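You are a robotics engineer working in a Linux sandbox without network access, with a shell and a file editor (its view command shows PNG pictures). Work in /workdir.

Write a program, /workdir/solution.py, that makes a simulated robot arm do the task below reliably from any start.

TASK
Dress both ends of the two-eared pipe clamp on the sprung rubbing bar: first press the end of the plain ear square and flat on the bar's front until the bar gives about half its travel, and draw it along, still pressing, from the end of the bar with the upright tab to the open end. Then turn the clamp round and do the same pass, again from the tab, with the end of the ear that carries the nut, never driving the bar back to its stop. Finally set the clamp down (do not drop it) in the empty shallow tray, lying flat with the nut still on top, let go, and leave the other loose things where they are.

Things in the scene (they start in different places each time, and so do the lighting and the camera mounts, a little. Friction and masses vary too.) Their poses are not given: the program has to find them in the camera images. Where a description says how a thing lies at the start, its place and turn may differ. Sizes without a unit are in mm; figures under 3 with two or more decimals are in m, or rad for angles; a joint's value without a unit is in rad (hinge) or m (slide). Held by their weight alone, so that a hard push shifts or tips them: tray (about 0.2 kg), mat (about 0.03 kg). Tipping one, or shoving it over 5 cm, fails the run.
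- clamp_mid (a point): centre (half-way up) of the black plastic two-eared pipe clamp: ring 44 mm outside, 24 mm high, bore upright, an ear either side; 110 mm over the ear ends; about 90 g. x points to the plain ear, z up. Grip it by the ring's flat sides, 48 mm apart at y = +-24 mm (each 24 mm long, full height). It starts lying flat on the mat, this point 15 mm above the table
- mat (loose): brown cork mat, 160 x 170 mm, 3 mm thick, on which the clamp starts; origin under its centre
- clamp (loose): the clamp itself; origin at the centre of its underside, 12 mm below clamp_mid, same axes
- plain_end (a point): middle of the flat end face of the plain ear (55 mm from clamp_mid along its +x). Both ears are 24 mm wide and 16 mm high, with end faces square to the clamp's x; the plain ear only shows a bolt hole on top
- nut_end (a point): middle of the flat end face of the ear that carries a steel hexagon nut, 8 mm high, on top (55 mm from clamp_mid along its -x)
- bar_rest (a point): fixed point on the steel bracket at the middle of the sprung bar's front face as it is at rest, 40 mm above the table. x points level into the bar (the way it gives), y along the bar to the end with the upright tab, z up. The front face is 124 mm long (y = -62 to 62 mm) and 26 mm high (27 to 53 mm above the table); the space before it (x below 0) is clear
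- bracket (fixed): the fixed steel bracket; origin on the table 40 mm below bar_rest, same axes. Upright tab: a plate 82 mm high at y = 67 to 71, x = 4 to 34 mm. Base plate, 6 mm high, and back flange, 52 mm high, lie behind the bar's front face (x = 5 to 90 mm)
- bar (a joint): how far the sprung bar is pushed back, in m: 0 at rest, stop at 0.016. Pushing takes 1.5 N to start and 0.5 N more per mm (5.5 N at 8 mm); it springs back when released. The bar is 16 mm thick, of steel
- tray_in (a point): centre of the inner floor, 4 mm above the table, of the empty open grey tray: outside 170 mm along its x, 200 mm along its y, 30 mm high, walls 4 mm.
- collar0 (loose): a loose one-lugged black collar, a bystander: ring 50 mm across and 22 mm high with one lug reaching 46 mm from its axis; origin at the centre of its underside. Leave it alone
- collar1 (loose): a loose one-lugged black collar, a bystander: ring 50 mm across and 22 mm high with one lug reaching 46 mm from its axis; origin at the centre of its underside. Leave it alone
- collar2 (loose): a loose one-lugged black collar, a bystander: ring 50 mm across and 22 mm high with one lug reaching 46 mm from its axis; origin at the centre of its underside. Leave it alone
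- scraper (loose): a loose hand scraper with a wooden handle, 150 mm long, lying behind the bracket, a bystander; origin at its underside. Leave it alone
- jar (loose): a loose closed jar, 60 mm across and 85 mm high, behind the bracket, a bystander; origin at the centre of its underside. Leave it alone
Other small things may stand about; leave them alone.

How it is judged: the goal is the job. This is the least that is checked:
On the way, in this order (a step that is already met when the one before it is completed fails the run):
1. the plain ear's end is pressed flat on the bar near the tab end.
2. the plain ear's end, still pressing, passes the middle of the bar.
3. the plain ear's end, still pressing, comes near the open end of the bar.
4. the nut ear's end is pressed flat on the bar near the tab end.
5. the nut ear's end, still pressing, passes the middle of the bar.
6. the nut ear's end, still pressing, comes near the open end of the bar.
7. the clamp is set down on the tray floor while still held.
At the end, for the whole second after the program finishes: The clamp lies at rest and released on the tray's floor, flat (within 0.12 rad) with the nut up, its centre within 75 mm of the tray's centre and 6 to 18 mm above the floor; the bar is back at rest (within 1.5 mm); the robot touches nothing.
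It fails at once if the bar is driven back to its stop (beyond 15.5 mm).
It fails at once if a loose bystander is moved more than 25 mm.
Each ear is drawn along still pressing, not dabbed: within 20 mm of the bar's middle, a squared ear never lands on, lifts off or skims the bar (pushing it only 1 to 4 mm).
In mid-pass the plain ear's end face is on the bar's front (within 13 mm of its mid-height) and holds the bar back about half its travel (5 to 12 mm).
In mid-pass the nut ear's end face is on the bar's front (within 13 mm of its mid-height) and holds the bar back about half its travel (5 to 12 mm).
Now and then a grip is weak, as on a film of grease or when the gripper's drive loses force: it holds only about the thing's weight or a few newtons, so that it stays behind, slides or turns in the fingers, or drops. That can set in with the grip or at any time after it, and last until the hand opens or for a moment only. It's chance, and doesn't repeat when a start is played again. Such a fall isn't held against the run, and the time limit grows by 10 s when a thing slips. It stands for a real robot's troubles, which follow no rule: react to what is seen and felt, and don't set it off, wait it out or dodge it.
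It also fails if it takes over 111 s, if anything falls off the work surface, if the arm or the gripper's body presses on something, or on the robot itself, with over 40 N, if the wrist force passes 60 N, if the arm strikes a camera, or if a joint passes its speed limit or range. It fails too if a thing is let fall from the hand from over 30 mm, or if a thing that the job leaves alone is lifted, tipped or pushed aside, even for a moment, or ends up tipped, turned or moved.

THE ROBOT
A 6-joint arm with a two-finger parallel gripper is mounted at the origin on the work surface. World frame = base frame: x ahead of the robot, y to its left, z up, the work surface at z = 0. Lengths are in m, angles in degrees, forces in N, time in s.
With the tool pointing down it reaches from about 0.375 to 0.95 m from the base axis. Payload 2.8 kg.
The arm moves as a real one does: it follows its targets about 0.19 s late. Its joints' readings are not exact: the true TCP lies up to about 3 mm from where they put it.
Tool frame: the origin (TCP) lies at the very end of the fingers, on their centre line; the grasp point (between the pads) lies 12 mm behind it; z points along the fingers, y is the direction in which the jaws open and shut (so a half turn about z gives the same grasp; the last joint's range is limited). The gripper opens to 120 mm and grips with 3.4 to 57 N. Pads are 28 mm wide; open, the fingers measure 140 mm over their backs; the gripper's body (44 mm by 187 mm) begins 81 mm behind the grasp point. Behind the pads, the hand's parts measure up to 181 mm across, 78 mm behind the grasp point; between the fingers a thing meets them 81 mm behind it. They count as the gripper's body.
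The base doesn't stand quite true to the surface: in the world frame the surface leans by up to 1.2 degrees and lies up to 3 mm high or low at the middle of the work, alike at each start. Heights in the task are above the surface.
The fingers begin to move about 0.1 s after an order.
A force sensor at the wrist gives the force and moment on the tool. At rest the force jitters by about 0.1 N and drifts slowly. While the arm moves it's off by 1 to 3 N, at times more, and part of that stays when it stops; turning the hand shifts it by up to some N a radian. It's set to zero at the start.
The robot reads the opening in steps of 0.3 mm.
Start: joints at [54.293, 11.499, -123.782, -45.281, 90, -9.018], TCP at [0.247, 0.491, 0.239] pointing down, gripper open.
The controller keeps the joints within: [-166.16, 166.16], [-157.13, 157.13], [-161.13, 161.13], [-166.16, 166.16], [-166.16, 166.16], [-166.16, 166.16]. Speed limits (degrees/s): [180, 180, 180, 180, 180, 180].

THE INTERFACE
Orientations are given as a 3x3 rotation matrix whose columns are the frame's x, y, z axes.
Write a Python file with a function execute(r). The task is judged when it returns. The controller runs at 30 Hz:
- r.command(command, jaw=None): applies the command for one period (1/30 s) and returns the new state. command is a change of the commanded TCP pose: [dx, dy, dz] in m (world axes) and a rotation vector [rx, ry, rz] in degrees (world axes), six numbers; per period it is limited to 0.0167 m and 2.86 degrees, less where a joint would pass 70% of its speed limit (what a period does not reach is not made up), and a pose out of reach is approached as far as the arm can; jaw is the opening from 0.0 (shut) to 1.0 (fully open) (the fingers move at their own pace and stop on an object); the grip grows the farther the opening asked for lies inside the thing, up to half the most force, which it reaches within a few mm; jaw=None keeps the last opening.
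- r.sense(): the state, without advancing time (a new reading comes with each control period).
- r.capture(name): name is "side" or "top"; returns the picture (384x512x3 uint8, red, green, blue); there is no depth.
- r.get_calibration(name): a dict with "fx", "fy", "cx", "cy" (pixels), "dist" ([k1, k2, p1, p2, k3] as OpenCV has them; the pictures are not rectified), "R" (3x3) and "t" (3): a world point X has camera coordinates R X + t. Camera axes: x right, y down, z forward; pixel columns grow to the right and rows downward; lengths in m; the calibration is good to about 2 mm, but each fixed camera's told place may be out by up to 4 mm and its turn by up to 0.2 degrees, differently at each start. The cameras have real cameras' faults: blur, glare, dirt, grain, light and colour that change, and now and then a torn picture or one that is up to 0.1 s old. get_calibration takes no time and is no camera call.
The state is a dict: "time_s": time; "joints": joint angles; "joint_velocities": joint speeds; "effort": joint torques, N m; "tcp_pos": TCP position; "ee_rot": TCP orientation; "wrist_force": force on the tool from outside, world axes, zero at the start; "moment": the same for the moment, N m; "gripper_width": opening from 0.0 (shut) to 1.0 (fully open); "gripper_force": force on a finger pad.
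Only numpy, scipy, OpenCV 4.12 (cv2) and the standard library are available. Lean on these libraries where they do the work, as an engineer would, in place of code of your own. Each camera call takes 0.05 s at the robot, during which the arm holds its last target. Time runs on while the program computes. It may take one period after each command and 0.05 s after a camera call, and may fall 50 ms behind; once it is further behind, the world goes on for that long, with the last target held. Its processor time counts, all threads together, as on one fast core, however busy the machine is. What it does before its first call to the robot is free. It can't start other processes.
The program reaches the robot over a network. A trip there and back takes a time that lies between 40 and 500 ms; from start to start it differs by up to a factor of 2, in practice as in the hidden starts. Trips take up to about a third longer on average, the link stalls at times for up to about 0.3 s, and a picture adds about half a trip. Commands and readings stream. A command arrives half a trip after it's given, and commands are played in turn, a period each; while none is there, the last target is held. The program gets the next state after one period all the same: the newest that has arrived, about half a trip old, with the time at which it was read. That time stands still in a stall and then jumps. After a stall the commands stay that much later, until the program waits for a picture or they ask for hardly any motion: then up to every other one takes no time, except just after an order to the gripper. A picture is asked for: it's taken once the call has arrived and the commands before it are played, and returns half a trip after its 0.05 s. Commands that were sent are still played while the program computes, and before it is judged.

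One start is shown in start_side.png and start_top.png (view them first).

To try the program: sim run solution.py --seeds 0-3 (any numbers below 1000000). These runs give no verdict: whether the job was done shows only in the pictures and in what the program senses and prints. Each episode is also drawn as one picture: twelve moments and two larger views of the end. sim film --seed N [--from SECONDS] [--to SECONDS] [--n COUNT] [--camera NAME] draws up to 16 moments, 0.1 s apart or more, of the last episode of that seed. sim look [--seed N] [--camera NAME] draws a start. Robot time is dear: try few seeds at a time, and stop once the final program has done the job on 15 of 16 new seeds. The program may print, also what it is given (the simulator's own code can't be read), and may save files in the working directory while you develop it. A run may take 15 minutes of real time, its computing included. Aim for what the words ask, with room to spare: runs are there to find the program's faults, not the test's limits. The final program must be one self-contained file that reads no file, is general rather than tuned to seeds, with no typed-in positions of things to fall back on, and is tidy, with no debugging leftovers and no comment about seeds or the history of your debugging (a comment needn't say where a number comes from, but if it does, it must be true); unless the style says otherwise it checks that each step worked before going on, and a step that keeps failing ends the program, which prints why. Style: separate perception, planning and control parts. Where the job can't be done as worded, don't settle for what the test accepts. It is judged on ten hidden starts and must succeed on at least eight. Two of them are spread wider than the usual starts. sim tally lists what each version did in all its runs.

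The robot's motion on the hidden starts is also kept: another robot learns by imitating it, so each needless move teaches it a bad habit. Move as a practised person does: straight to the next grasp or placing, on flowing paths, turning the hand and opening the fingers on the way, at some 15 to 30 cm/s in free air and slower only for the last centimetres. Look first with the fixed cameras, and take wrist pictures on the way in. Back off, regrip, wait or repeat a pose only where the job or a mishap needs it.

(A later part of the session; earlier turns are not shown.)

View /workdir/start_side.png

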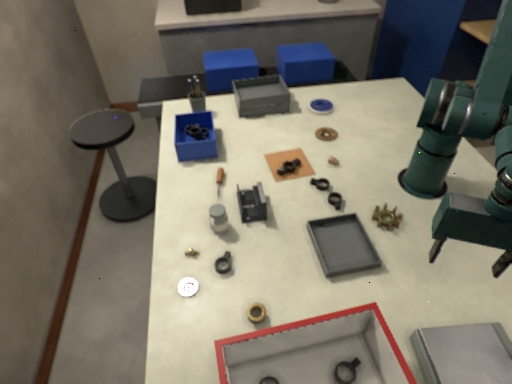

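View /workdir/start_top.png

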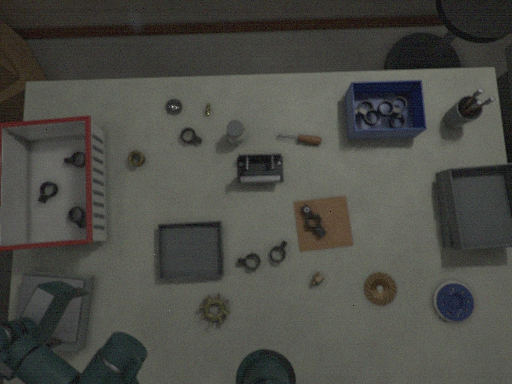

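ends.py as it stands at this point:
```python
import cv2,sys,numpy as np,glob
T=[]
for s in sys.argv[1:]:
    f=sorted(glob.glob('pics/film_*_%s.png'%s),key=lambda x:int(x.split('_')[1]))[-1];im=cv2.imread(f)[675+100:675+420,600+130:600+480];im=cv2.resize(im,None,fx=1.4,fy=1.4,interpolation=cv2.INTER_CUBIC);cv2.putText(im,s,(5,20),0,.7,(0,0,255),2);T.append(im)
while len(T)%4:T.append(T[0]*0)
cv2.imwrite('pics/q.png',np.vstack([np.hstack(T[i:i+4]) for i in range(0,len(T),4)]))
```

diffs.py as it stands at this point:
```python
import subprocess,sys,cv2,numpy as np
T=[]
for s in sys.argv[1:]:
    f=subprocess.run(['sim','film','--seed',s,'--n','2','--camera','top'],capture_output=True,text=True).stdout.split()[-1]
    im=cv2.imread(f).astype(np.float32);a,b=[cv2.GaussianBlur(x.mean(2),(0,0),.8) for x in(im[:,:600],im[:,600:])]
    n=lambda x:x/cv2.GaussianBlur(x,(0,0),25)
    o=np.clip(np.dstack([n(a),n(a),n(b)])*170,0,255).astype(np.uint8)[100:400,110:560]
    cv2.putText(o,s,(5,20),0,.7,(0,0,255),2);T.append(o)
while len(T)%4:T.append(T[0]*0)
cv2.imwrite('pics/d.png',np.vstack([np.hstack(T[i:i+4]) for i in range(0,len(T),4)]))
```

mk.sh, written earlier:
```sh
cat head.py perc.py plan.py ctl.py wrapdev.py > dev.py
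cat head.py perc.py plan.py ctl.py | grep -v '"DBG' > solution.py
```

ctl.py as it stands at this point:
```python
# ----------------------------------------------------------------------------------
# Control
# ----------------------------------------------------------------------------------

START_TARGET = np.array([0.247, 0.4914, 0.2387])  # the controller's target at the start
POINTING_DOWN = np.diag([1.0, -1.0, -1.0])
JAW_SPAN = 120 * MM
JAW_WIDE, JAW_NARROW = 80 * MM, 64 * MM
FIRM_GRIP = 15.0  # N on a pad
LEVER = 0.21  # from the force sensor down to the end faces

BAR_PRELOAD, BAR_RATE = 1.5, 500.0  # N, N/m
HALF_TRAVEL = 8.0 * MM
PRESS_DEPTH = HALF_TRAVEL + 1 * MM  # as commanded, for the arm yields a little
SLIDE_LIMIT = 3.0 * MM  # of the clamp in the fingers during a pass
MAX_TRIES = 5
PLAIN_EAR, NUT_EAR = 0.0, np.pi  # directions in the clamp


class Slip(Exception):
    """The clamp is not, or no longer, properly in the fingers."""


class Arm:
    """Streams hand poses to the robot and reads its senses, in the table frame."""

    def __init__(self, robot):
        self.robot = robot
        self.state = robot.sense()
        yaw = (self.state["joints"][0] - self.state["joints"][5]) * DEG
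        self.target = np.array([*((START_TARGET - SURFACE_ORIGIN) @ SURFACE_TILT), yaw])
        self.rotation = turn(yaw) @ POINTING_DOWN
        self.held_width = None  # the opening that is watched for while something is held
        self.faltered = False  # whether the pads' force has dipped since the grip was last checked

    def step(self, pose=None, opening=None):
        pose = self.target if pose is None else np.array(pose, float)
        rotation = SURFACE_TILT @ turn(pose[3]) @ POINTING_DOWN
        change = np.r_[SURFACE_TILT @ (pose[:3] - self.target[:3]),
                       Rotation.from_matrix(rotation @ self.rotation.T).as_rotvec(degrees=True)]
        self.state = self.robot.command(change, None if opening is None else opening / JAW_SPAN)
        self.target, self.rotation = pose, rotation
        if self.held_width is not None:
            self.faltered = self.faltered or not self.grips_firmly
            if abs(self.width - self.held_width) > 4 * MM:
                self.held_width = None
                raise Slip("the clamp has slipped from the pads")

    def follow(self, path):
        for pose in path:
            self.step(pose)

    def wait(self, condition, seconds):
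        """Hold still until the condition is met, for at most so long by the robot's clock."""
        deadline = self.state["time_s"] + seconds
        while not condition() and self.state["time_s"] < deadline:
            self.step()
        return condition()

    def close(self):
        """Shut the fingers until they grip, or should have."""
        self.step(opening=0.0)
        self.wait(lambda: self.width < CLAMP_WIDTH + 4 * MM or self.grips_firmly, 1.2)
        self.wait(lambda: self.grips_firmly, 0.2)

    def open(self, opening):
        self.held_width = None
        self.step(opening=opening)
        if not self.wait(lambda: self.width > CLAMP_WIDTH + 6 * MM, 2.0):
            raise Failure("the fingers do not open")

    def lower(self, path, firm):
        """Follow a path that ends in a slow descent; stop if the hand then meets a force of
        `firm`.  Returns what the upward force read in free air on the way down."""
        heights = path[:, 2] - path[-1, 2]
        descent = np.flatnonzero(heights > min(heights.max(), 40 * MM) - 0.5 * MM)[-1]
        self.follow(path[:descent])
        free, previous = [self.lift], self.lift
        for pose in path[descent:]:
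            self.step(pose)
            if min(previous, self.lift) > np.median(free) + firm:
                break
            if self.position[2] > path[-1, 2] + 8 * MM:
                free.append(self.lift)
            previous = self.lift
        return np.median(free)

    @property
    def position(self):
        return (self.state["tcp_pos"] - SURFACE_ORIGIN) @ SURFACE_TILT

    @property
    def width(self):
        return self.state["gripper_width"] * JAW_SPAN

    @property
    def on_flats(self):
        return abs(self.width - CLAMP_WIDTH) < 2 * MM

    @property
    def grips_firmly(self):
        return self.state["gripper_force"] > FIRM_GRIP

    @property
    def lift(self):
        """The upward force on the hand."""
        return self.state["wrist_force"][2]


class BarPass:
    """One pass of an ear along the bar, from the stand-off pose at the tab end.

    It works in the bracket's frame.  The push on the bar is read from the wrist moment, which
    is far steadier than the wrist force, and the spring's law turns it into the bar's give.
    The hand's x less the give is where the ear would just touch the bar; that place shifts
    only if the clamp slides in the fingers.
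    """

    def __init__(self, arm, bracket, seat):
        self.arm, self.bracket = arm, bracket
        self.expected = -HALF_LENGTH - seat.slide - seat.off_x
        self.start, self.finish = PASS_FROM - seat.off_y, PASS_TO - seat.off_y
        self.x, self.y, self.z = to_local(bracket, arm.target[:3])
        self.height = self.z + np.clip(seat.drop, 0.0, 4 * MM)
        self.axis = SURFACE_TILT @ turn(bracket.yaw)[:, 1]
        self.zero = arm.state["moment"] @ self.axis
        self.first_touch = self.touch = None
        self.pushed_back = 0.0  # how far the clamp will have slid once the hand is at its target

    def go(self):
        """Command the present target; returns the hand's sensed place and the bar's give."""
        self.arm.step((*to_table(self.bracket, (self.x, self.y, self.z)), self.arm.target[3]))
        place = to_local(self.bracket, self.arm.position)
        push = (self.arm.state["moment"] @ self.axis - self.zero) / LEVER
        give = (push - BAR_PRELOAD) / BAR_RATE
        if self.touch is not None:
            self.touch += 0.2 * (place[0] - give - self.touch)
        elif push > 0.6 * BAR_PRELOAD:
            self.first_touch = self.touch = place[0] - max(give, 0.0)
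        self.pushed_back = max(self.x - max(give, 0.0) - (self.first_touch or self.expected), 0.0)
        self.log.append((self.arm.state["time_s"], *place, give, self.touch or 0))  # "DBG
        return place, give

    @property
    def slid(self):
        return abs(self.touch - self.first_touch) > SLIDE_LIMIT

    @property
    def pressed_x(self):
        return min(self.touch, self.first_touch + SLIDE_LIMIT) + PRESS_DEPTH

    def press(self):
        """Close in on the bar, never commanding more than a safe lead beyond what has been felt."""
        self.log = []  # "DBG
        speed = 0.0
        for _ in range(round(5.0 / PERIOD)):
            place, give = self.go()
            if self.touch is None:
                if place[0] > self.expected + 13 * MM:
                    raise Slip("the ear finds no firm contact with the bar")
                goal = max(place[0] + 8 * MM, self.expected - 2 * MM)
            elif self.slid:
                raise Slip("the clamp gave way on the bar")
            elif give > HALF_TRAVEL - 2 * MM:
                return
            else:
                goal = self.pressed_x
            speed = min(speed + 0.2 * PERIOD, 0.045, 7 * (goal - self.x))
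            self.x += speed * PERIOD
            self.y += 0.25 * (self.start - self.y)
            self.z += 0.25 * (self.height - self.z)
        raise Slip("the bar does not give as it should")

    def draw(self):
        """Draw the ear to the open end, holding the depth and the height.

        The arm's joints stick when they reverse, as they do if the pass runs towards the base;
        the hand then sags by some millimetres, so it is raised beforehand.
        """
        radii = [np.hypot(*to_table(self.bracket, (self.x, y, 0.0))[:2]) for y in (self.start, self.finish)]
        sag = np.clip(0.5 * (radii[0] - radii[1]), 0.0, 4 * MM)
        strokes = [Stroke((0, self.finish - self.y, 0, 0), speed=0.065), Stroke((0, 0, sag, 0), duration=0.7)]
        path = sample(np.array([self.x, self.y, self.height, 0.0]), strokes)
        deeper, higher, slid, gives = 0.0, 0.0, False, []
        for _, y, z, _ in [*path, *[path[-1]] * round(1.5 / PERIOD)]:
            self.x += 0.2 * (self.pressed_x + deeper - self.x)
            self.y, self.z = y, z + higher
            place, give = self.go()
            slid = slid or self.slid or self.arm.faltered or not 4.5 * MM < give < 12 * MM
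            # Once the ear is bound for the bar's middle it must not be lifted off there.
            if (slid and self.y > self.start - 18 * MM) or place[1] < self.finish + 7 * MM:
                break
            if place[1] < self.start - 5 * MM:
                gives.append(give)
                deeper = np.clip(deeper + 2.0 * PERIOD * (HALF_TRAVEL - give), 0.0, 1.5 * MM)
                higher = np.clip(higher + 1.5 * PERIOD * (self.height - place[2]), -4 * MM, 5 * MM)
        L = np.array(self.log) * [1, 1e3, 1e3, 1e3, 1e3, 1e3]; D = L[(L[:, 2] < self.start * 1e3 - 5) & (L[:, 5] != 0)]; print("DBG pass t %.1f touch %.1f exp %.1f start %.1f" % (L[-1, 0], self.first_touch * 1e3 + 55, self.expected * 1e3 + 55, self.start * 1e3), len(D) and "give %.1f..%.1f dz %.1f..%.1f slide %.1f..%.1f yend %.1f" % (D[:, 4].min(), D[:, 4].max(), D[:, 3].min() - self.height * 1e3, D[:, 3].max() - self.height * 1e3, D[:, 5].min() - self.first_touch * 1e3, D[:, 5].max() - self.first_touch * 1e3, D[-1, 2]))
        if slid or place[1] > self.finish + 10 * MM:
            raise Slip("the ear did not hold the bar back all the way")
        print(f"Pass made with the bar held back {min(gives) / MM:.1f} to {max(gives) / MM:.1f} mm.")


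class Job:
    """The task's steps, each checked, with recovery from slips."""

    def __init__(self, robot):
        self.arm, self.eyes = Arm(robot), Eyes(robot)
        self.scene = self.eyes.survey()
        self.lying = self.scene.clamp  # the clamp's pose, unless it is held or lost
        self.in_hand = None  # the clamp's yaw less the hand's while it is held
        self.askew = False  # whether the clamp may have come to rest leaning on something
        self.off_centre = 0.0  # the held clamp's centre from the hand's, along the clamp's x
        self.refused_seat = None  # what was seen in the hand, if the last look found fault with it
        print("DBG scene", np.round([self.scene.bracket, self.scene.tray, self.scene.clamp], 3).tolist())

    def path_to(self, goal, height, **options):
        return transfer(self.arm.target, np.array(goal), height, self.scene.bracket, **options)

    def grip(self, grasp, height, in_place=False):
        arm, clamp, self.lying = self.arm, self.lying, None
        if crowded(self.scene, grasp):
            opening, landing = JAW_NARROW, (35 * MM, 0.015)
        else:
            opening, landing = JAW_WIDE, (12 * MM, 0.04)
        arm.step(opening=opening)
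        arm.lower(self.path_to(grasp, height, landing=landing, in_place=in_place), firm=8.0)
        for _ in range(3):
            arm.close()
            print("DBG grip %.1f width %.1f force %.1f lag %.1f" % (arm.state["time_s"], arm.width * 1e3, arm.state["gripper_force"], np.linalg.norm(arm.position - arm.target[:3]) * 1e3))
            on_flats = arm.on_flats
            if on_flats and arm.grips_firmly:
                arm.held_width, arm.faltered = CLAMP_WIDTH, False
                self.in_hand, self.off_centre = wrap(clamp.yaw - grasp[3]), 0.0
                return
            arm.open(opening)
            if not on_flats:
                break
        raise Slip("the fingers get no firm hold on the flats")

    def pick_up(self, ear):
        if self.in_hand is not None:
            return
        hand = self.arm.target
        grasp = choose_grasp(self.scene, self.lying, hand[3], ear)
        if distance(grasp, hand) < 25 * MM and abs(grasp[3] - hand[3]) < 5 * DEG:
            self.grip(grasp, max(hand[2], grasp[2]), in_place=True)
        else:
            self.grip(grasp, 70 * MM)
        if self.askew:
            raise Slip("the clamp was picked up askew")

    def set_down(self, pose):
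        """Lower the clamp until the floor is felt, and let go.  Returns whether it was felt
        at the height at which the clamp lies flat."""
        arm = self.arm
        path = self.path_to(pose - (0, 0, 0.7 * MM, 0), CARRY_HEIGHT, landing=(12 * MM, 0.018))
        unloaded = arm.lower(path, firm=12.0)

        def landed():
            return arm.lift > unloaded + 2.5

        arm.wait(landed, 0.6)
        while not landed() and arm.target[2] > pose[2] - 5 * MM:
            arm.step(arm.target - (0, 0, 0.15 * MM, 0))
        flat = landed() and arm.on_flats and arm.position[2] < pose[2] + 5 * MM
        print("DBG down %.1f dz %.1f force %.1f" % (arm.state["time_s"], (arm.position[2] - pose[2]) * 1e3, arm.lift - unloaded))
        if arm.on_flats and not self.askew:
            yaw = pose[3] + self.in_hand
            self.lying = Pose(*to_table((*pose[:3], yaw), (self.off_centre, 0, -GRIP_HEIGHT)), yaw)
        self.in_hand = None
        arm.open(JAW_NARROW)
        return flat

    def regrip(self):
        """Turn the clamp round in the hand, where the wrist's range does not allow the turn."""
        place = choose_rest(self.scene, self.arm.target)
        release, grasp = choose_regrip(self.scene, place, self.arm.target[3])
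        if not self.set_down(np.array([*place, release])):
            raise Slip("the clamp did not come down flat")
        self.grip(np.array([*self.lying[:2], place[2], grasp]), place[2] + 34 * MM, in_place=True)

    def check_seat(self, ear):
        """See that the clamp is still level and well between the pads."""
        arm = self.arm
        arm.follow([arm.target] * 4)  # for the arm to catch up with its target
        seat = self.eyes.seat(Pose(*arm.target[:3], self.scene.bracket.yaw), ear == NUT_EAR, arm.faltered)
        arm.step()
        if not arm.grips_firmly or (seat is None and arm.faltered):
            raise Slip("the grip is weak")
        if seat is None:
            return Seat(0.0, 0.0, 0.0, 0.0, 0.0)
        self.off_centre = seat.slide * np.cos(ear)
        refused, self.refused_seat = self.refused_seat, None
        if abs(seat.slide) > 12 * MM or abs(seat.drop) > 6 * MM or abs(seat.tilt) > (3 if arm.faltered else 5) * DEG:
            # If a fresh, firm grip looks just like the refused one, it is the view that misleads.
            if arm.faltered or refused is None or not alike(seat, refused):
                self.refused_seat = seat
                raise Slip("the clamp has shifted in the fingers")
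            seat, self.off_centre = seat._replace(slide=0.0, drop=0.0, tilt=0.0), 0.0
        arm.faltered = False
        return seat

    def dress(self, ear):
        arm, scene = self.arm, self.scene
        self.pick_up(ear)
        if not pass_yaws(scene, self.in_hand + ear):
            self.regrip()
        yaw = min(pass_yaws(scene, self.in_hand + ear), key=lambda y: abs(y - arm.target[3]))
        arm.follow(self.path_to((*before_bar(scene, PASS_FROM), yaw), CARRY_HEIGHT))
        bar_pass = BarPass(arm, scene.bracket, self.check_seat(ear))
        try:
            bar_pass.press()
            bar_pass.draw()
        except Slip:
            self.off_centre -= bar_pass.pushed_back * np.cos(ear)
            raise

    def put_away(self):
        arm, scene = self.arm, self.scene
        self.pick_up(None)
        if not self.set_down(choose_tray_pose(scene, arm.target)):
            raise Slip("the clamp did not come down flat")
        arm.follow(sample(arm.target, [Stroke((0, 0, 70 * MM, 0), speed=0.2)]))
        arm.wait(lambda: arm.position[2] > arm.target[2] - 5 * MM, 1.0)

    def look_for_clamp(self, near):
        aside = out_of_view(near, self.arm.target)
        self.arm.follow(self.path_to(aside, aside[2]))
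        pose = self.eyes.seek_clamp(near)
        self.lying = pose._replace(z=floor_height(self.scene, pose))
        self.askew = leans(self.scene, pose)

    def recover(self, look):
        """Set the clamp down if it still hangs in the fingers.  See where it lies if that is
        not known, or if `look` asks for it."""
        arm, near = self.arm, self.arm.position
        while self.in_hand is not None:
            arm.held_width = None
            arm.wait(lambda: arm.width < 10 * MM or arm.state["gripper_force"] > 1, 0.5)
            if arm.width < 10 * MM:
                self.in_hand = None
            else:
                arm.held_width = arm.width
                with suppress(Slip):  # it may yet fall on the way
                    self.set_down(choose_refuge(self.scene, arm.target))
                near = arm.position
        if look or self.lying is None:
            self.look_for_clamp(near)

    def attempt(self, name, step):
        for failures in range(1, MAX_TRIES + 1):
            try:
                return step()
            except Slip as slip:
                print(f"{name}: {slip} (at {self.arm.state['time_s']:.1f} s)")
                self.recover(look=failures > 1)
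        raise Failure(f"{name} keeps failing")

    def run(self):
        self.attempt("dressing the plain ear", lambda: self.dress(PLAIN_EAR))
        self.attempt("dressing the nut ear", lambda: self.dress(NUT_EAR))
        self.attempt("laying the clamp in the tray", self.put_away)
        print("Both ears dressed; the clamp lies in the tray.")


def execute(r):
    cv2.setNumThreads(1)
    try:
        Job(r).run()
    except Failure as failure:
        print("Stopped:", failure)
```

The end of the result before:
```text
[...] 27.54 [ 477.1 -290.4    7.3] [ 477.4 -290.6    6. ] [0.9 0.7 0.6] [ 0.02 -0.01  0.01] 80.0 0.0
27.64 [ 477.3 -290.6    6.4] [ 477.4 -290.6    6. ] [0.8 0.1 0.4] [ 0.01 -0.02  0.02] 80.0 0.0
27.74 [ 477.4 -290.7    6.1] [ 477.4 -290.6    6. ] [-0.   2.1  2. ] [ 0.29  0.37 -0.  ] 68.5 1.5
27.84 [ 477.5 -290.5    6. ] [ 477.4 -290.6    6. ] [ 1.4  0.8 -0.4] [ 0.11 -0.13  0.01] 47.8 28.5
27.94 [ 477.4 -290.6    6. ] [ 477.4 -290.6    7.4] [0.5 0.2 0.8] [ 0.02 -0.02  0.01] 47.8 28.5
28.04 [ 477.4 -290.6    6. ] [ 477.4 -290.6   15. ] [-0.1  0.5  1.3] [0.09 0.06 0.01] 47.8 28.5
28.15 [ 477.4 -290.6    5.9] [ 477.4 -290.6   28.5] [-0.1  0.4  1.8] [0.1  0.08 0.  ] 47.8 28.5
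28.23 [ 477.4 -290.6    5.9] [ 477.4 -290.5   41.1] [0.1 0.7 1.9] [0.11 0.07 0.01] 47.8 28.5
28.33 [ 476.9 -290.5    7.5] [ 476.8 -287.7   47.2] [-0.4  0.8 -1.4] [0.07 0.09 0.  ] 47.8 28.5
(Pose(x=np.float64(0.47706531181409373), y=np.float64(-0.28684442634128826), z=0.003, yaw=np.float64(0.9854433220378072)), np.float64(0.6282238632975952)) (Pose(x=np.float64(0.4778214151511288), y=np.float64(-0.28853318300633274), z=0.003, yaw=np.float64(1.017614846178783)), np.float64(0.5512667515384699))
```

```bash
cd /workdir && python3 - <<'E'
s=open('ctl.py').read()
s=s.replace('''            self.grip(grasp, max(hand[2], grasp[2]), in_place=True)
''','''            # The arm reaches its height truly only from above.
            self.grip(grasp, max(hand[2], grasp[2] + 12 * MM), in_place=True)
''')
s=s.replace('''        if slid or place[1] > self.finish + 10 * MM:''','''        print("DBG", np.round(L[L[:, 5] != 0][::4], 1).tolist())
        if slid or place[1] > self.finish + 10 * MM:''')
s=s.replace("give, self.touch or 0))","give, self.touch or 0, self.x, self.y))").replace("* [1, 1e3, 1e3, 1e3, 1e3, 1e3]","* ([1] + [1e3] * 7)")
open('ctl.py','w').write(s)
E
sh mk.sh; sim run dev.py --seeds 404,313 | sed 's/\], \[/\n      /g' | grep -v drawn; sim tally | tail -1
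```

```text
seed 404: ran (31.65 s, 0.86 s of it while the program computed)
  peaks (forces smoothed over 0.04 s; joint_speed as a share of its limit): {'wrist_N': 9.37, 'joint_speed': 0.62}
  printed:
    DBG q [ 0.52  0.8   0.89 50.52  4.4 ]
    DBG scene [[0.527, 0.028, 0.0, 0.031
      0.408, -0.277, 0.0, 0.243
      0.55, 0.257, 0.003, -1.536]]
    DBG grip 4.6 width 47.8 force 28.5 lag 0.3
    DBG held [-6.5 -6.2 -1.3 -4.5 10.1] 0.72 0.91
    DBG pass t 11.5 touch 5.4 exp 8.7 start 45.8 give 8.6..11.0 dz -0.9..0.1 slide -0.3..0.2 yend -41.4
    DBG [[8.9, -49.6, 45.9, 33.0, -0.6, -49.6, -42.6, 45.8
      9.1, -48.4, 45.9, 32.9, 1.3, -49.6, -41.3, 45.8
      9.2, -46.2, 45.8, 32.9, 3.3, -49.6, -40.8, 45.8
      9.3, -44.3, 45.8, 32.9, 5.4, -49.6, -40.7, 45.8
      9.5, -42.9, 45.8, 33.0, 7.0, -49.8, -40.7, 45.7
      9.6, -41.9, 45.8, 33.2, 7.8, -49.8, -40.7, 43.4
      9.7, -41.7, 45.8, 33.2, 8.1, -49.8, -40.8, 37.1
      9.9, -41.7, 45.9, 33.1, 8.1, -49.8, -40.8, 28.5
      10.0, -41.6, 45.7, 33.2, 8.3, -49.8, -40.8, 19.8
      10.1, -40.9, 39.7, 33.1, 8.6, -49.6, -40.7, 11.2
      10.2, -40.3, 33.2, 33.2, 9.4, -49.5, -40.6, 2.5
      10.4, -39.3, 25.2, 33.6, 10.3, -49.5, -40.6, -6.2
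      10.5, -39.1, 14.4, 33.6, 10.6, -49.5, -40.5, -14.8
      10.7, -39.1, 6.3, 33.6, 10.5, -49.6, -40.5, -23.5
      10.8, -39.1, -3.0, 33.6, 10.6, -49.6, -40.5, -32.2
      10.9, -39.0, -11.7, 33.7, 10.8, -49.7, -40.6, -40.6
      11.1, -39.0, -19.9, 33.8, 11.0, -49.7, -40.7, -46.3
      11.2, -39.0, -27.7, 33.9, 10.8, -49.8, -40.7, -48.1
      11.3, -39.2, -36.6, 34.0, 10.7, -49.9, -40.8, -48.2
      11.5, -39.4, -41.4, 34.1, 10.6, -49.9, -40.9, -48.2]]
    Pass made with the bar held back 8.6 to 11.0 mm.
    DBG down 14.8 dz 0.2 force 2.6
    DBG grip 18.8 width 47.8 force 28.5 lag 0.2
    DBG held [-6.4 -5.8 -0.6 -5.3  9.2] 0.7 0.94
    DBG pass t 25.7 touch 5.6 exp 7.7 start 45.7 give 8.3..11.1 dz -1.0..0.1 slide -0.4..0.1 yend -41.3
    DBG [[23.2, -49.4, 45.8, 33.1, -0.2, -49.4, -42.9, 45.7
      23.4, -47.7, 45.8, 32.9, 1.9, -49.5, -41.3, 45.7
      23.5, -45.7, 45.8, 32.9, 4.0, -49.6, -40.8, 45.7
      23.6, -44.0, 45.8, 32.9, 5.9, -49.7, -40.7, 45.7
      23.8, -42.6, 45.8, 33.1, 7.2, -49.8, -40.7, 45.4
      23.9, -41.9, 45.8, 33.2, 7.9, -49.8, -40.8, 42.1
      24.0, -41.7, 45.8, 33.2, 8.0, -49.7, -40.7, 34.9
      24.2, -41.7, 45.8, 33.2, 7.9, -49.7, -40.7, 26.2
      24.3, -41.4, 45.1, 33.2, 7.9, -49.6, -40.7, 17.6
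      24.4, -40.7, 38.2, 33.1, 8.6, -49.4, -40.6, 8.9
      24.6, -39.8, 30.2, 33.3, 9.6, -49.4, -40.4, 0.2
      24.7, -39.1, 22.2, 33.6, 10.4, -49.4, -40.4, -8.4
      24.8, -38.6, 14.1, 33.7, 10.5, -49.4, -40.4, -17.1
      25.0, -38.8, 4.3, 33.6, 10.6, -49.4, -40.4, -25.8
      25.1, -38.8, -3.8, 33.7, 10.8, -49.5, -40.4, -34.4
      25.2, -38.7, -12.5, 33.8, 10.9, -49.6, -40.5, -42.5
      25.4, -38.7, -20.6, 33.9, 11.0, -49.7, -40.6, -47.2
      25.5, -38.8, -28.2, 33.9, 11.0, -49.7, -40.6, -48.3
      25.6, -39.0, -37.7, 34.0, 10.8, -49.8, -40.7, -48.3]]
    Pass made with the bar held back 8.3 to 11.1 mm.
    DBG down 28.7 dz 0.1 force 4.4
    Both ears dressed; the clamp lies in the tray.
    log 23
seed 313: ran (31.9 s, 0.81 s of it while the program computed)
  peaks (forces smoothed over 0.04 s; joint_speed as a share of its limit): {'wrist_N': 6.92, 'joint_speed': 0.61}
  printed:
    DBG q [ 0.63  0.85  0.69 71.04  5.39]
    DBG scene [[0.529, 0.096, 0.0, -0.04
      0.419, 0.257, 0.0, -0.159
      0.477, -0.288, 0.003, 0.985]]
    DBG grip 5.5 width 47.8 force 28.5 lag 0.3
    DBG held [-2.3 -2.4 -8.9  5.6 -2.5] 0.88 0.81
    DBG pass t 12.5 touch 8.0 exp 10.9 start 44.8 give 8.2..10.0 dz -1.0..0.0 slide 0.2..0.4 yend -43.0
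    DBG [[10.1, -47.0, 45.0, 42.7, -1.0, -47.0, -40.9, 44.8
      10.2, -45.4, 45.0, 42.6, 1.8, -47.1, -39.0, 44.8
      10.3, -42.9, 45.0, 42.9, 4.6, -47.3, -38.5, 44.8
      10.5, -40.4, 45.0, 42.7, 5.9, -47.0, -38.3, 44.8
      10.6, -39.5, 45.1, 42.0, 6.9, -46.6, -38.0, 44.4
      10.7, -39.0, 45.1, 41.8, 7.2, -46.4, -37.7, 41.1
      10.9, -38.8, 45.0, 41.8, 7.5, -46.3, -37.5, 33.9
      11.0, -38.8, 44.1, 41.4, 8.0, -46.4, -37.4, 25.3
      11.1, -37.5, 39.6, 41.3, 9.5, -46.8, -37.5, 16.6
      11.3, -36.6, 33.3, 41.2, 10.0, -46.7, -37.7, 7.9
      11.4, -37.2, 24.4, 41.5, 9.4, -46.6, -37.7, -0.7
      11.5, -38.2, 15.7, 41.2, 8.3, -46.6, -37.6, -9.4
      11.7, -38.5, 6.4, 41.2, 8.2, -46.7, -37.6, -18.1
      11.8, -38.5, -1.7, 41.3, 8.2, -46.7, -37.6, -26.7
      11.9, -38.4, -9.8, 41.5, 8.2, -46.7, -37.7, -35.4
      12.1, -38.4, -18.9, 41.7, 8.3, -46.7, -37.7, -43.5
      12.2, -38.4, -27.6, 41.8, 8.2, -46.7, -37.7, -48.2
      12.3, -38.4, -36.1, 41.9, 8.3, -46.7, -37.7, -49.2
      12.5, -38.4, -43.0, 42.0, 8.3, -46.7, -37.7, -49.2]]
    Pass made with the bar held back 8.2 to 10.0 mm.
    DBG down 15.6 dz 0.2 force 2.7
    DBG grip 19.6 width 47.8 force 30.1 lag 0.2
    DBG held [-2.6 -2.3 -2.3  2.6  2. ] 0.86 0.87
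    DBG pass t 26.4 touch 2.0 exp 4.4 start 44.7 give 9.3..10.5 dz -0.0..1.8 slide 0.0..0.4 yend -43.1
    DBG [[24.1, -53.0, 44.9, 40.4, -0.6, -53.0, -46.6, 44.7
      24.2, -51.2, 44.9, 40.2, 1.9, -53.1, -44.9, 44.7
      24.4, -49.0, 44.8, 40.4, 4.4, -53.2, -44.4, 44.7
      24.5, -46.8, 44.9, 40.7, 6.5, -53.3, -44.3, 44.7
      24.6, -45.3, 44.9, 41.0, 8.0, -53.3, -44.3, 43.2
      24.8, -44.8, 44.9, 41.1, 8.3, -53.2, -44.3, 37.8
      24.9, -44.6, 44.8, 41.1, 8.6, -53.2, -44.2, 29.5
      25.0, -43.9, 43.1, 41.2, 8.8, -53.0, -44.2, 20.8
      25.2, -42.2, 36.8, 41.4, 10.4, -52.9, -44.0, 12.2
      25.3, -42.5, 28.3, 42.3, 10.2, -52.7, -43.9, 3.5
      25.4, -43.0, 20.1, 42.3, 9.5, -52.6, -43.8, -5.2
      25.6, -43.4, 11.4, 41.8, 9.4, -52.7, -43.7, -13.8
      25.7, -43.3, 4.4, 41.7, 9.4, -52.6, -43.7, -22.5
      25.8, -43.1, -5.9, 41.4, 9.5, -52.6, -43.7, -31.2
      26.0, -43.0, -14.6, 41.2, 9.6, -52.6, -43.6, -39.8
      26.1, -43.0, -23.8, 41.0, 9.7, -52.6, -43.6, -46.4
      26.2, -42.9, -32.4, 40.8, 9.7, -52.6, -43.6, -49.1
      26.4, -42.9, -39.5, 40.6, 9.7, -52.6, -43.6, -49.3]]
    Pass made with the bar held back 9.3 to 10.5 mm.
    DBG down 29.1 dz 0.2 force 2.8
    Both ears dressed; the clamp lies in the tray.
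    log 24
2 run
The program as it stands hasn't run.
```

```bash
cd /workdir && python3 - <<'E'
s=open('ctl.py').read()
s=s.replace('''        deeper, higher, slid, gives = 0.0, 0.0, False, []
''','''        deeper = -0.5 * MM  # the arm yields less once it moves
        higher, slid, gives = 0.0, False, []
''')
s=s.replace("(HALF_TRAVEL - give), 0.0, 1.5 * MM)","(HALF_TRAVEL - give), -2 * MM, 1.5 * MM)")
s=s.replace('''        print("DBG", np.round(L[L[:, 5] != 0][::4], 1).tolist())
''','''        print("DBG", np.round(L[L[:, 5] != 0][::4, [2, 4]], 1).tolist())
''')
open('ctl.py','w').write(s)
E
sh mk.sh; cat dev.py > inj3.py; cat >> inj3.py <<'E'

_cs=Job.check_seat
def _f(self,ear,n=[0]):
    seat=_cs(self,ear);n[0]+=1
    if n[0]==1: raise Slip("forced alarm")
    return seat
Job.check_seat=_f
E
sim run inj3.py --seeds 313,404 | grep -v drawn; sim tally | tail -2
```

```text
seed 313: ran (39.99 s, 1.07 s of it while the program computed)
  peaks (forces smoothed over 0.04 s; joint_speed as a share of its limit): {'wrist_N': 18.58, 'joint_speed': 0.6}
  printed:
    DBG q [ 0.63  0.85  0.69 71.04  5.39]
    DBG scene [[0.529, 0.096, 0.0, -0.04], [0.419, 0.257, 0.0, -0.159], [0.477, -0.288, 0.003, 0.985]]
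    DBG grip 5.5 width 47.8 force 28.5 lag 0.3
    DBG held [-2.3 -2.5 -9.   5.6 -2.3] 0.88 0.82
    dressing the plain ear: forced alarm (at 8.8 s)
    DBG down 12.0 dz 0.1 force 3.8
    DBG grip 13.6 width 47.8 force 28.5 lag 0.3
    DBG held [-2.4 -2.1  1.5  2.8  1.8] 0.87 0.78
    DBG pass t 20.5 touch -2.0 exp 0.5 start 44.4 give 8.7..10.5 dz 0.7..2.2 slide -0.2..0.3 yend -42.7
    DBG [[44.7, -0.2], [44.6, 1.9], [44.6, 4.5], [44.6, 6.5], [44.6, 7.9], [44.7, 8.4], [44.6, 8.4], [42.6, 8.9], [36.2, 10.3], [28.0, 9.9], [19.3, 9.1], [12.2, 9.0], [6.8, 8.9], [-6.2, 8.7], [-12.8, 8.9], [-19.6, 8.8], [-27.4, 9.0], [-37.5, 9.0]]
    Pass made with the bar held back 8.7 to 10.5 mm.
    DBG down 23.7 dz 0.0 force 3.7
    DBG grip 27.7 width 47.8 force 28.5 lag 0.2
    DBG held [-2.1 -2.1 -2.1  2.6  1.8] 0.87 0.86
    DBG pass t 34.7 touch 1.6 exp 3.8 start 44.4 give 8.0..9.9 dz 0.0..1.5 slide 0.1..0.4 yend -43.4
    DBG [[44.6, -0.2], [44.6, 2.4], [44.6, 4.2], [44.6, 6.6], [44.7, 8.1], [44.7, 8.4], [44.6, 8.5], [42.9, 8.7], [38.0, 9.6], [30.3, 9.7], [22.0, 9.1], [13.3, 8.8], [4.1, 8.6], [-4.1, 8.4], [-12.7, 8.3], [-21.4, 8.2], [-30.1, 8.1], [-37.9, 8.1]]
    Pass made with the bar held back 8.0 to 9.9 mm.
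    DBG down 37.1 dz 2.5 force 4.7
    Both ears dressed; the clamp lies in the tray.
    log 26
seed 404: ran (37.11 s, 0.72 s of it while the program computed)
  peaks (forces smoothed over 0.04 s; joint_speed as a share of its limit): {'wrist_N': 8.12, 'joint_speed': 0.62}
  printed:
    DBG q [ 0.52  0.8   0.89 50.52  4.4 ]
    DBG scene [[0.527, 0.028, 0.0, 0.031], [0.408, -0.277, 0.0, 0.243], [0.55, 0.257, 0.003, -1.536]]
    DBG grip 4.5 width 47.8 force 28.5 lag 0.2
    DBG held [-6.4 -6.  -1.6 -4.1  9.5] 0.72 0.93
    dressing the plain ear: forced alarm (at 7.3 s)
    DBG down 9.4 dz 0.2 force 2.5
    DBG grip 11.1 width 47.8 force 28.5 lag 2.1
    DBG held [-6.5 -6.7  1.1 -4.1  8.2] 0.7 0.94
    DBG pass t 17.1 touch 0.5 exp 5.6 start 46.3 give 8.5..10.3 dz -1.2..0.0 slide -0.6..-0.0 yend -41.3
    DBG [[46.3, -0.9], [46.4, 0.8], [46.4, 2.3], [46.3, 4.5], [46.3, 6.2], [46.3, 7.4], [46.3, 7.7], [46.3, 7.9], [46.3, 7.8], [44.4, 8.0], [36.3, 9.3], [27.8, 10.3], [20.3, 9.9], [10.6, 9.6], [1.9, 9.3], [-6.8, 8.8], [-15.5, 8.5], [-24.2, 8.5], [-32.2, 8.6], [-39.3, 8.6]]
    Pass made with the bar held back 8.5 to 10.3 mm.
    DBG down 20.3 dz -0.3 force 3.4
    DBG grip 24.3 width 47.8 force 28.5 lag 0.1
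    DBG held [-6.3 -6.5 -3.4 -6.3  9.3] 0.72 0.9
    DBG pass t 31.2 touch 7.4 exp 9.9 start 46.4 give 8.3..9.8 dz -1.1..0.1 slide -0.2..0.4 yend -40.7
    DBG [[46.4, 0.3], [46.5, 1.9], [46.4, 4.3], [46.4, 6.1], [46.4, 7.3], [46.5, 7.9], [46.4, 7.9], [46.5, 8.0], [44.1, 8.0], [36.8, 8.7], [29.0, 9.4], [21.2, 9.5], [11.6, 9.7], [2.9, 9.7], [-5.2, 9.6], [-13.9, 9.3], [-22.6, 9.2], [-30.7, 9.1], [-38.5, 9.2]]
    Pass made with the bar held back 8.3 to 9.8 mm.
    DBG down 34.1 dz 0.1 force 2.7
    Both ears dressed; the clamp lies in the tray.
    log 25
2 run
version 20, inj3.py: 2 runs, on seeds 313,404; peak wrist force 19 N, highest fall 0 mm, largest shift of a thing to be left alone 0 mm
The program as it stands hasn't run.
```

```bash
cd /workdir && grep -c DBG solution.py; awk 'length>120' solution.py; sim run solution.py --seeds 500-507 | grep -v drawn;  sim run solution.py --seeds 508-515 | grep -v drawn; sim tally | tail -1; python3 ends.py $(seq 500 515); python3 diffs.py $(seq 500 515)
```

View /workdir/pics/q.png

```text
0
seed 500: ran (31.88 s, 1.91 s of it while the program computed)
  peaks (forces smoothed over 0.04 s; joint_speed as a share of its limit): {'wrist_N': 6.72, 'joint_speed': 0.5}
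  printed:
    Pass made with the bar held back 7.5 to 8.7 mm.
    Pass made with the bar held back 7.6 to 8.4 mm.
    Both ears dressed; the clamp lies in the tray.
seed 501: ran (38.45 s, 0.66 s of it while the program computed)
  peaks (forces smoothed over 0.04 s; joint_speed as a share of its limit): {'wrist_N': 6.76, 'joint_speed': 0.49}
  printed:
    Pass made with the bar held back 7.4 to 9.0 mm.
    dressing the nut ear: the clamp has slipped from the pads (at 20.9 s)
    Pass made with the bar held back 7.1 to 9.4 mm.
    Both ears dressed; the clamp lies in the tray.
seed 502: ran (31.3 s, 1.02 s of it while the program computed)
  peaks (forces smoothed over 0.04 s; joint_speed as a share of its limit): {'wrist_N': 7.1, 'joint_speed': 0.49}
  printed:
    Pass made with the bar held back 7.0 to 9.3 mm.
    Pass made with the bar held back 6.9 to 9.4 mm.
    Both ears dressed; the clamp lies in the tray.
seed 503: ran (30.12 s, 0.7 s of it while the program computed)
  peaks (forces smoothed over 0.04 s; joint_speed as a share of its limit): {'wrist_N': 7.18, 'joint_speed': 0.6}
  printed:
    Pass made with the bar held back 7.8 to 8.4 mm.
    Pass made with the bar held back 7.5 to 8.3 mm.
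    Both ears dressed; the clamp lies in the tray.
seed 504: ran (24.42 s, 0.87 s of it while the program computed)
  peaks (forces smoothed over 0.04 s; joint_speed as a share of its limit): {'wrist_N': 9.21, 'joint_speed': 0.46}
  printed:
    Pass made with the bar held back 8.0 to 8.6 mm.
    Pass made with the bar held back 8.1 to 8.5 mm.
    Both ears dressed; the clamp lies in the tray.
seed 505: ran (31.61 s, 0.47 s of it while the program computed)
  peaks (forces smoothed over 0.04 s; joint_speed as a share of its limit): {'wrist_N': 6.57, 'joint_speed': 0.46}
  printed:
    Pass made with the bar held back 7.9 to 8.6 mm.
    Pass made with the bar held back 8.1 to 8.6 mm.
    Both ears dressed; the clamp lies in the tray.
seed 506: ran (31.57 s, 0.28 s of it while the program computed)
  peaks (forces smoothed over 0.04 s; joint_speed as a share of its limit): {'wrist_N': 6.37, 'joint_speed': 0.46}
  printed:
    Pass made with the bar held back 7.4 to 9.3 mm.
    Pass made with the bar held back 7.5 to 9.4 mm.
    Both ears dressed; the clamp lies in the tray.
seed 507: ran (31.37 s, 0.6 s of it while the program computed)
  peaks (forces smoothed over 0.04 s; joint_speed as a share of its limit): {'wrist_N': 7.82, 'joint_speed': 0.52}
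  printed:
    Pass made with the bar held back 7.5 to 8.3 mm.
    Pass made with the bar held back 7.6 to 8.2 mm.
    Both ears dressed; the clamp lies in the tray.
8 run
seed 508: ran (31.67 s, 0.86 s of it while the program computed)
  peaks (forces smoothed over 0.04 s; joint_speed as a share of its limit): {'wrist_N': 10.23, 'joint_speed': 0.5}
  printed:
    Pass made with the bar held back 5.9 to 8.8 mm.
    Pass made with the bar held back 5.9 to 8.6 mm.
    Both ears dressed; the clamp lies in the tray.
seed 509: ran (28.08 s, 1.01 s of it while the program computed)
  peaks (forces smoothed over 0.04 s; joint_speed as a share of its limit): {'wrist_N': 36.45, 'joint_speed': 0.52}
  printed:
    Pass made with the bar held back 8.1 to 8.5 mm.
    Pass made with the bar held back 7.9 to 8.3 mm.
    laying the clamp in the tray: the clamp did not come down flat (at 21.9 s)
    Both ears dressed; the clamp lies in the tray.
seed 510: ran (44.85 s, 0.86 s of it while the program computed)
  peaks (forces smoothed over 0.04 s; joint_speed as a share of its limit): {'wrist_N': 7.33, 'joint_speed': 0.46}
  printed:
    dressing the plain ear: the clamp has slipped from the pads (at 6.4 s)
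    Pass made with the bar held back 7.3 to 9.5 mm.
    dressing the nut ear: the clamp has slipped from the pads (at 27.6 s)
    Pass made with the bar held back 7.3 to 9.5 mm.
    Both ears dressed; the clamp lies in the tray.
seed 511: ran (27.96 s, 0.82 s of it while the program computed)
  peaks (forces smoothed over 0.04 s; joint_speed as a share of its limit): {'wrist_N': 6.22, 'joint_speed': 0.55}
  printed:
    Pass made with the bar held back 8.1 to 8.9 mm.
    Pass made with the bar held back 8.0 to 8.7 mm.
    Both ears dressed; the clamp lies in the tray.
seed 512: ran (35.85 s, 0.57 s of it while the program computed)
  peaks (forces smoothed over 0.04 s; joint_speed as a share of its limit): {'wrist_N': 6.56, 'joint_speed': 0.54}
  printed:
    Pass made with the bar held back 7.0 to 9.4 mm.
    dressing the nut ear: the grip is weak (at 20.9 s)
    Pass made with the bar held back 7.0 to 9.4 mm.
    Both ears dressed; the clamp lies in the tray.
seed 513: ran (31.81 s, 0.57 s of it while the program computed)
  peaks (forces smoothed over 0.04 s; joint_speed as a share of its limit): {'wrist_N': 6.76, 'joint_speed': 0.62}
  printed:
    Pass made with the bar held back 7.0 to 9.7 mm.
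    Pass made with the bar held back 7.1 to 9.8 mm.
    Both ears dressed; the clamp lies in the tray.
seed 514: ran (31.69 s, 0.67 s of it while the program computed)
  peaks (forces smoothed over 0.04 s; joint_speed as a share of its limit): {'wrist_N': 6.54, 'joint_speed': 0.61}
  printed:
    Pass made with the bar held back 8.2 to 9.7 mm.
    Pass made with the bar held back 8.3 to 9.6 mm.
    Both ears dressed; the clamp lies in the tray.
seed 515: ran (24.27 s, 0.63 s of it while the program computed)
  peaks (forces smoothed over 0.04 s; joint_speed as a share of its limit): {'wrist_N': 8.35, 'joint_speed': 0.59}
  printed:
    Pass made with the bar held back 7.9 to 8.8 mm.
    Pass made with the bar held back 8.0 to 8.6 mm.
    Both ears dressed; the clamp lies in the tray.
8 run
version 21, solution.py as it stands: 16 runs, on seeds 500-515; peak wrist force 36 N, highest fall 0 mm, largest shift of a thing to be left alone 0 mm
```

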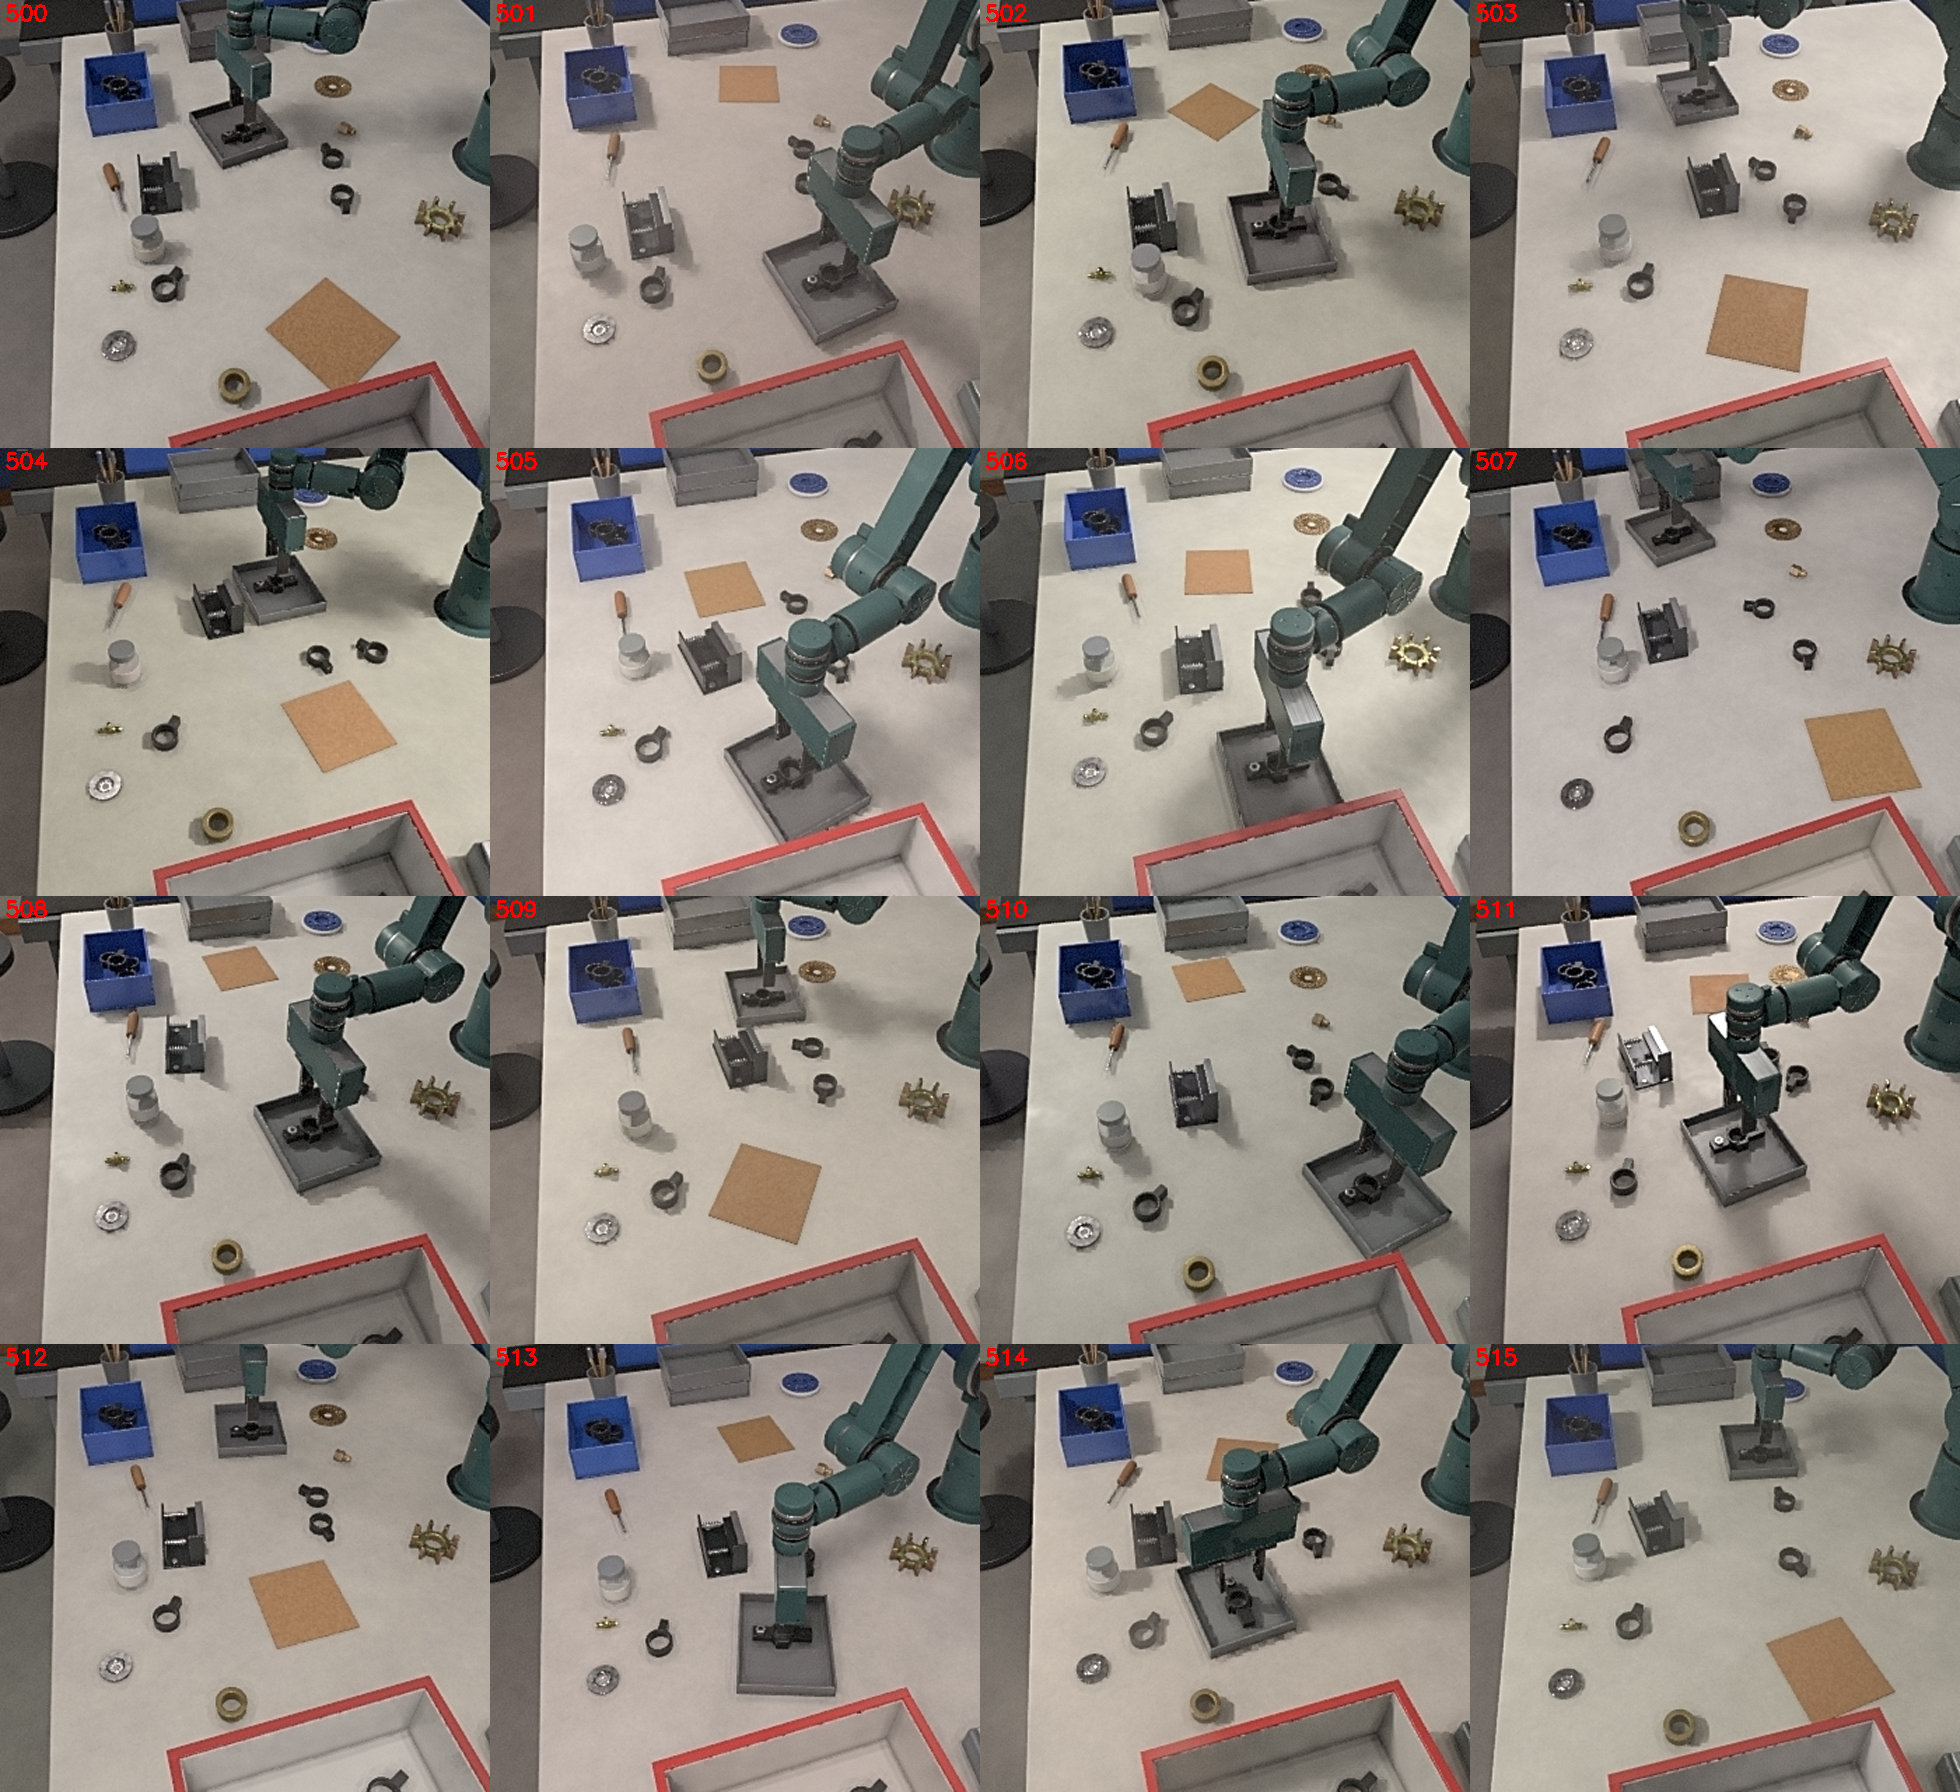

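```bash
cd /workdir && sed -n 1,60p solution.py; grep -nE 'DBG|seed|pickle|self\.log|open\(' solution.py; wc -l solution.py; python3 -m py_compile solution.py && echo ok; sim tally | tail -6
```

```text
"""Dress both ears of a pipe clamp on a sprung bar, then lay the clamp in a tray.

Perception fits solid models of the things to the fixed cameras' pictures, planning
lays out smooth paths, control streams them and feels for the bar.  All three work in
the table frame (the work surface is z = 0), in metres and radians.
"""
from collections import namedtuple
from contextlib import suppress

import cv2
import numpy as np
from scipy.spatial.transform import Rotation

MM = 1e-3
DEG = np.pi / 180

# The work surface in the robot's base frame, measured by touching it with the fingers.
SURFACE_ORIGIN = np.array([0.0, 0.0, 10.5 * MM])
SURFACE_TILT = Rotation.from_rotvec([-0.0160, 0.0132, 0.0]).as_matrix()

Pose = namedtuple("Pose", "x y z yaw")


def wrap(angle):
    return (angle + np.pi) % (2 * np.pi) - np.pi


def distance(a, b):
    """The level distance between two places."""
    return np.hypot(a[0] - b[0], a[1] - b[1])


def turn(yaw):
    c, s = np.cos(yaw), np.sin(yaw)
    return np.array([[c, -s, 0.0], [s, c, 0.0], [0.0, 0.0, 1.0]])


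def to_table(pose, points):
    """Points given in the frame of `pose`, in the table frame."""
    return np.asarray(points) @ turn(pose[3]).T + pose[:3]


def to_local(pose, points):
    """Points given in the table frame, in the frame of `pose`."""
    return (np.asarray(points) - pose[:3]) @ turn(pose[3])


class Failure(Exception):
    """The job cannot go on."""


# ----------------------------------------------------------------------------------
# Perception
# ----------------------------------------------------------------------------------

def box(x0, x1, y0, y1, z0, z1):
    """The corners of a box.  The sizes of this and the other shapes are given in mm."""
    return np.array([(x, y, z) for x in (x0, x1) for y in (y0, y1) for z in (z0, z1)]) * MM


736:    def open(self, opening):
901:            arm.open(opening)
937:        arm.open(JAW_NARROW)
1037 solution.py
ok
version 16, solution.py: 19 runs, on seeds 207-209,300-315; peak wrist force 21 N, highest fall 4 mm, largest shift of a thing to be left alone 6 mm
version 17, dev.py: 1 runs, on seeds 313; peak wrist force 18 N, highest fall 0 mm, largest shift of a thing to be left alone 13 mm
version 18, solution.py: 9 runs, on seeds 313,400-407; peak wrist force 10 N, highest fall 0 mm, largest shift of a thing to be left alone 13 mm
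version 19, dev.py: 2 runs, on seeds 313,404; peak wrist force 9 N, highest fall 0 mm, largest shift of a thing to be left alone 0 mm
version 20, inj3.py: 2 runs, on seeds 313,404; peak wrist force 19 N, highest fall 0 mm, largest shift of a thing to be left alone 0 mm
version 21, solution.py as it stands: 16 runs, on seeds 500-515; peak wrist force 36 N, highest fall 0 mm, largest shift of a thing to be left alone 0 mm
```

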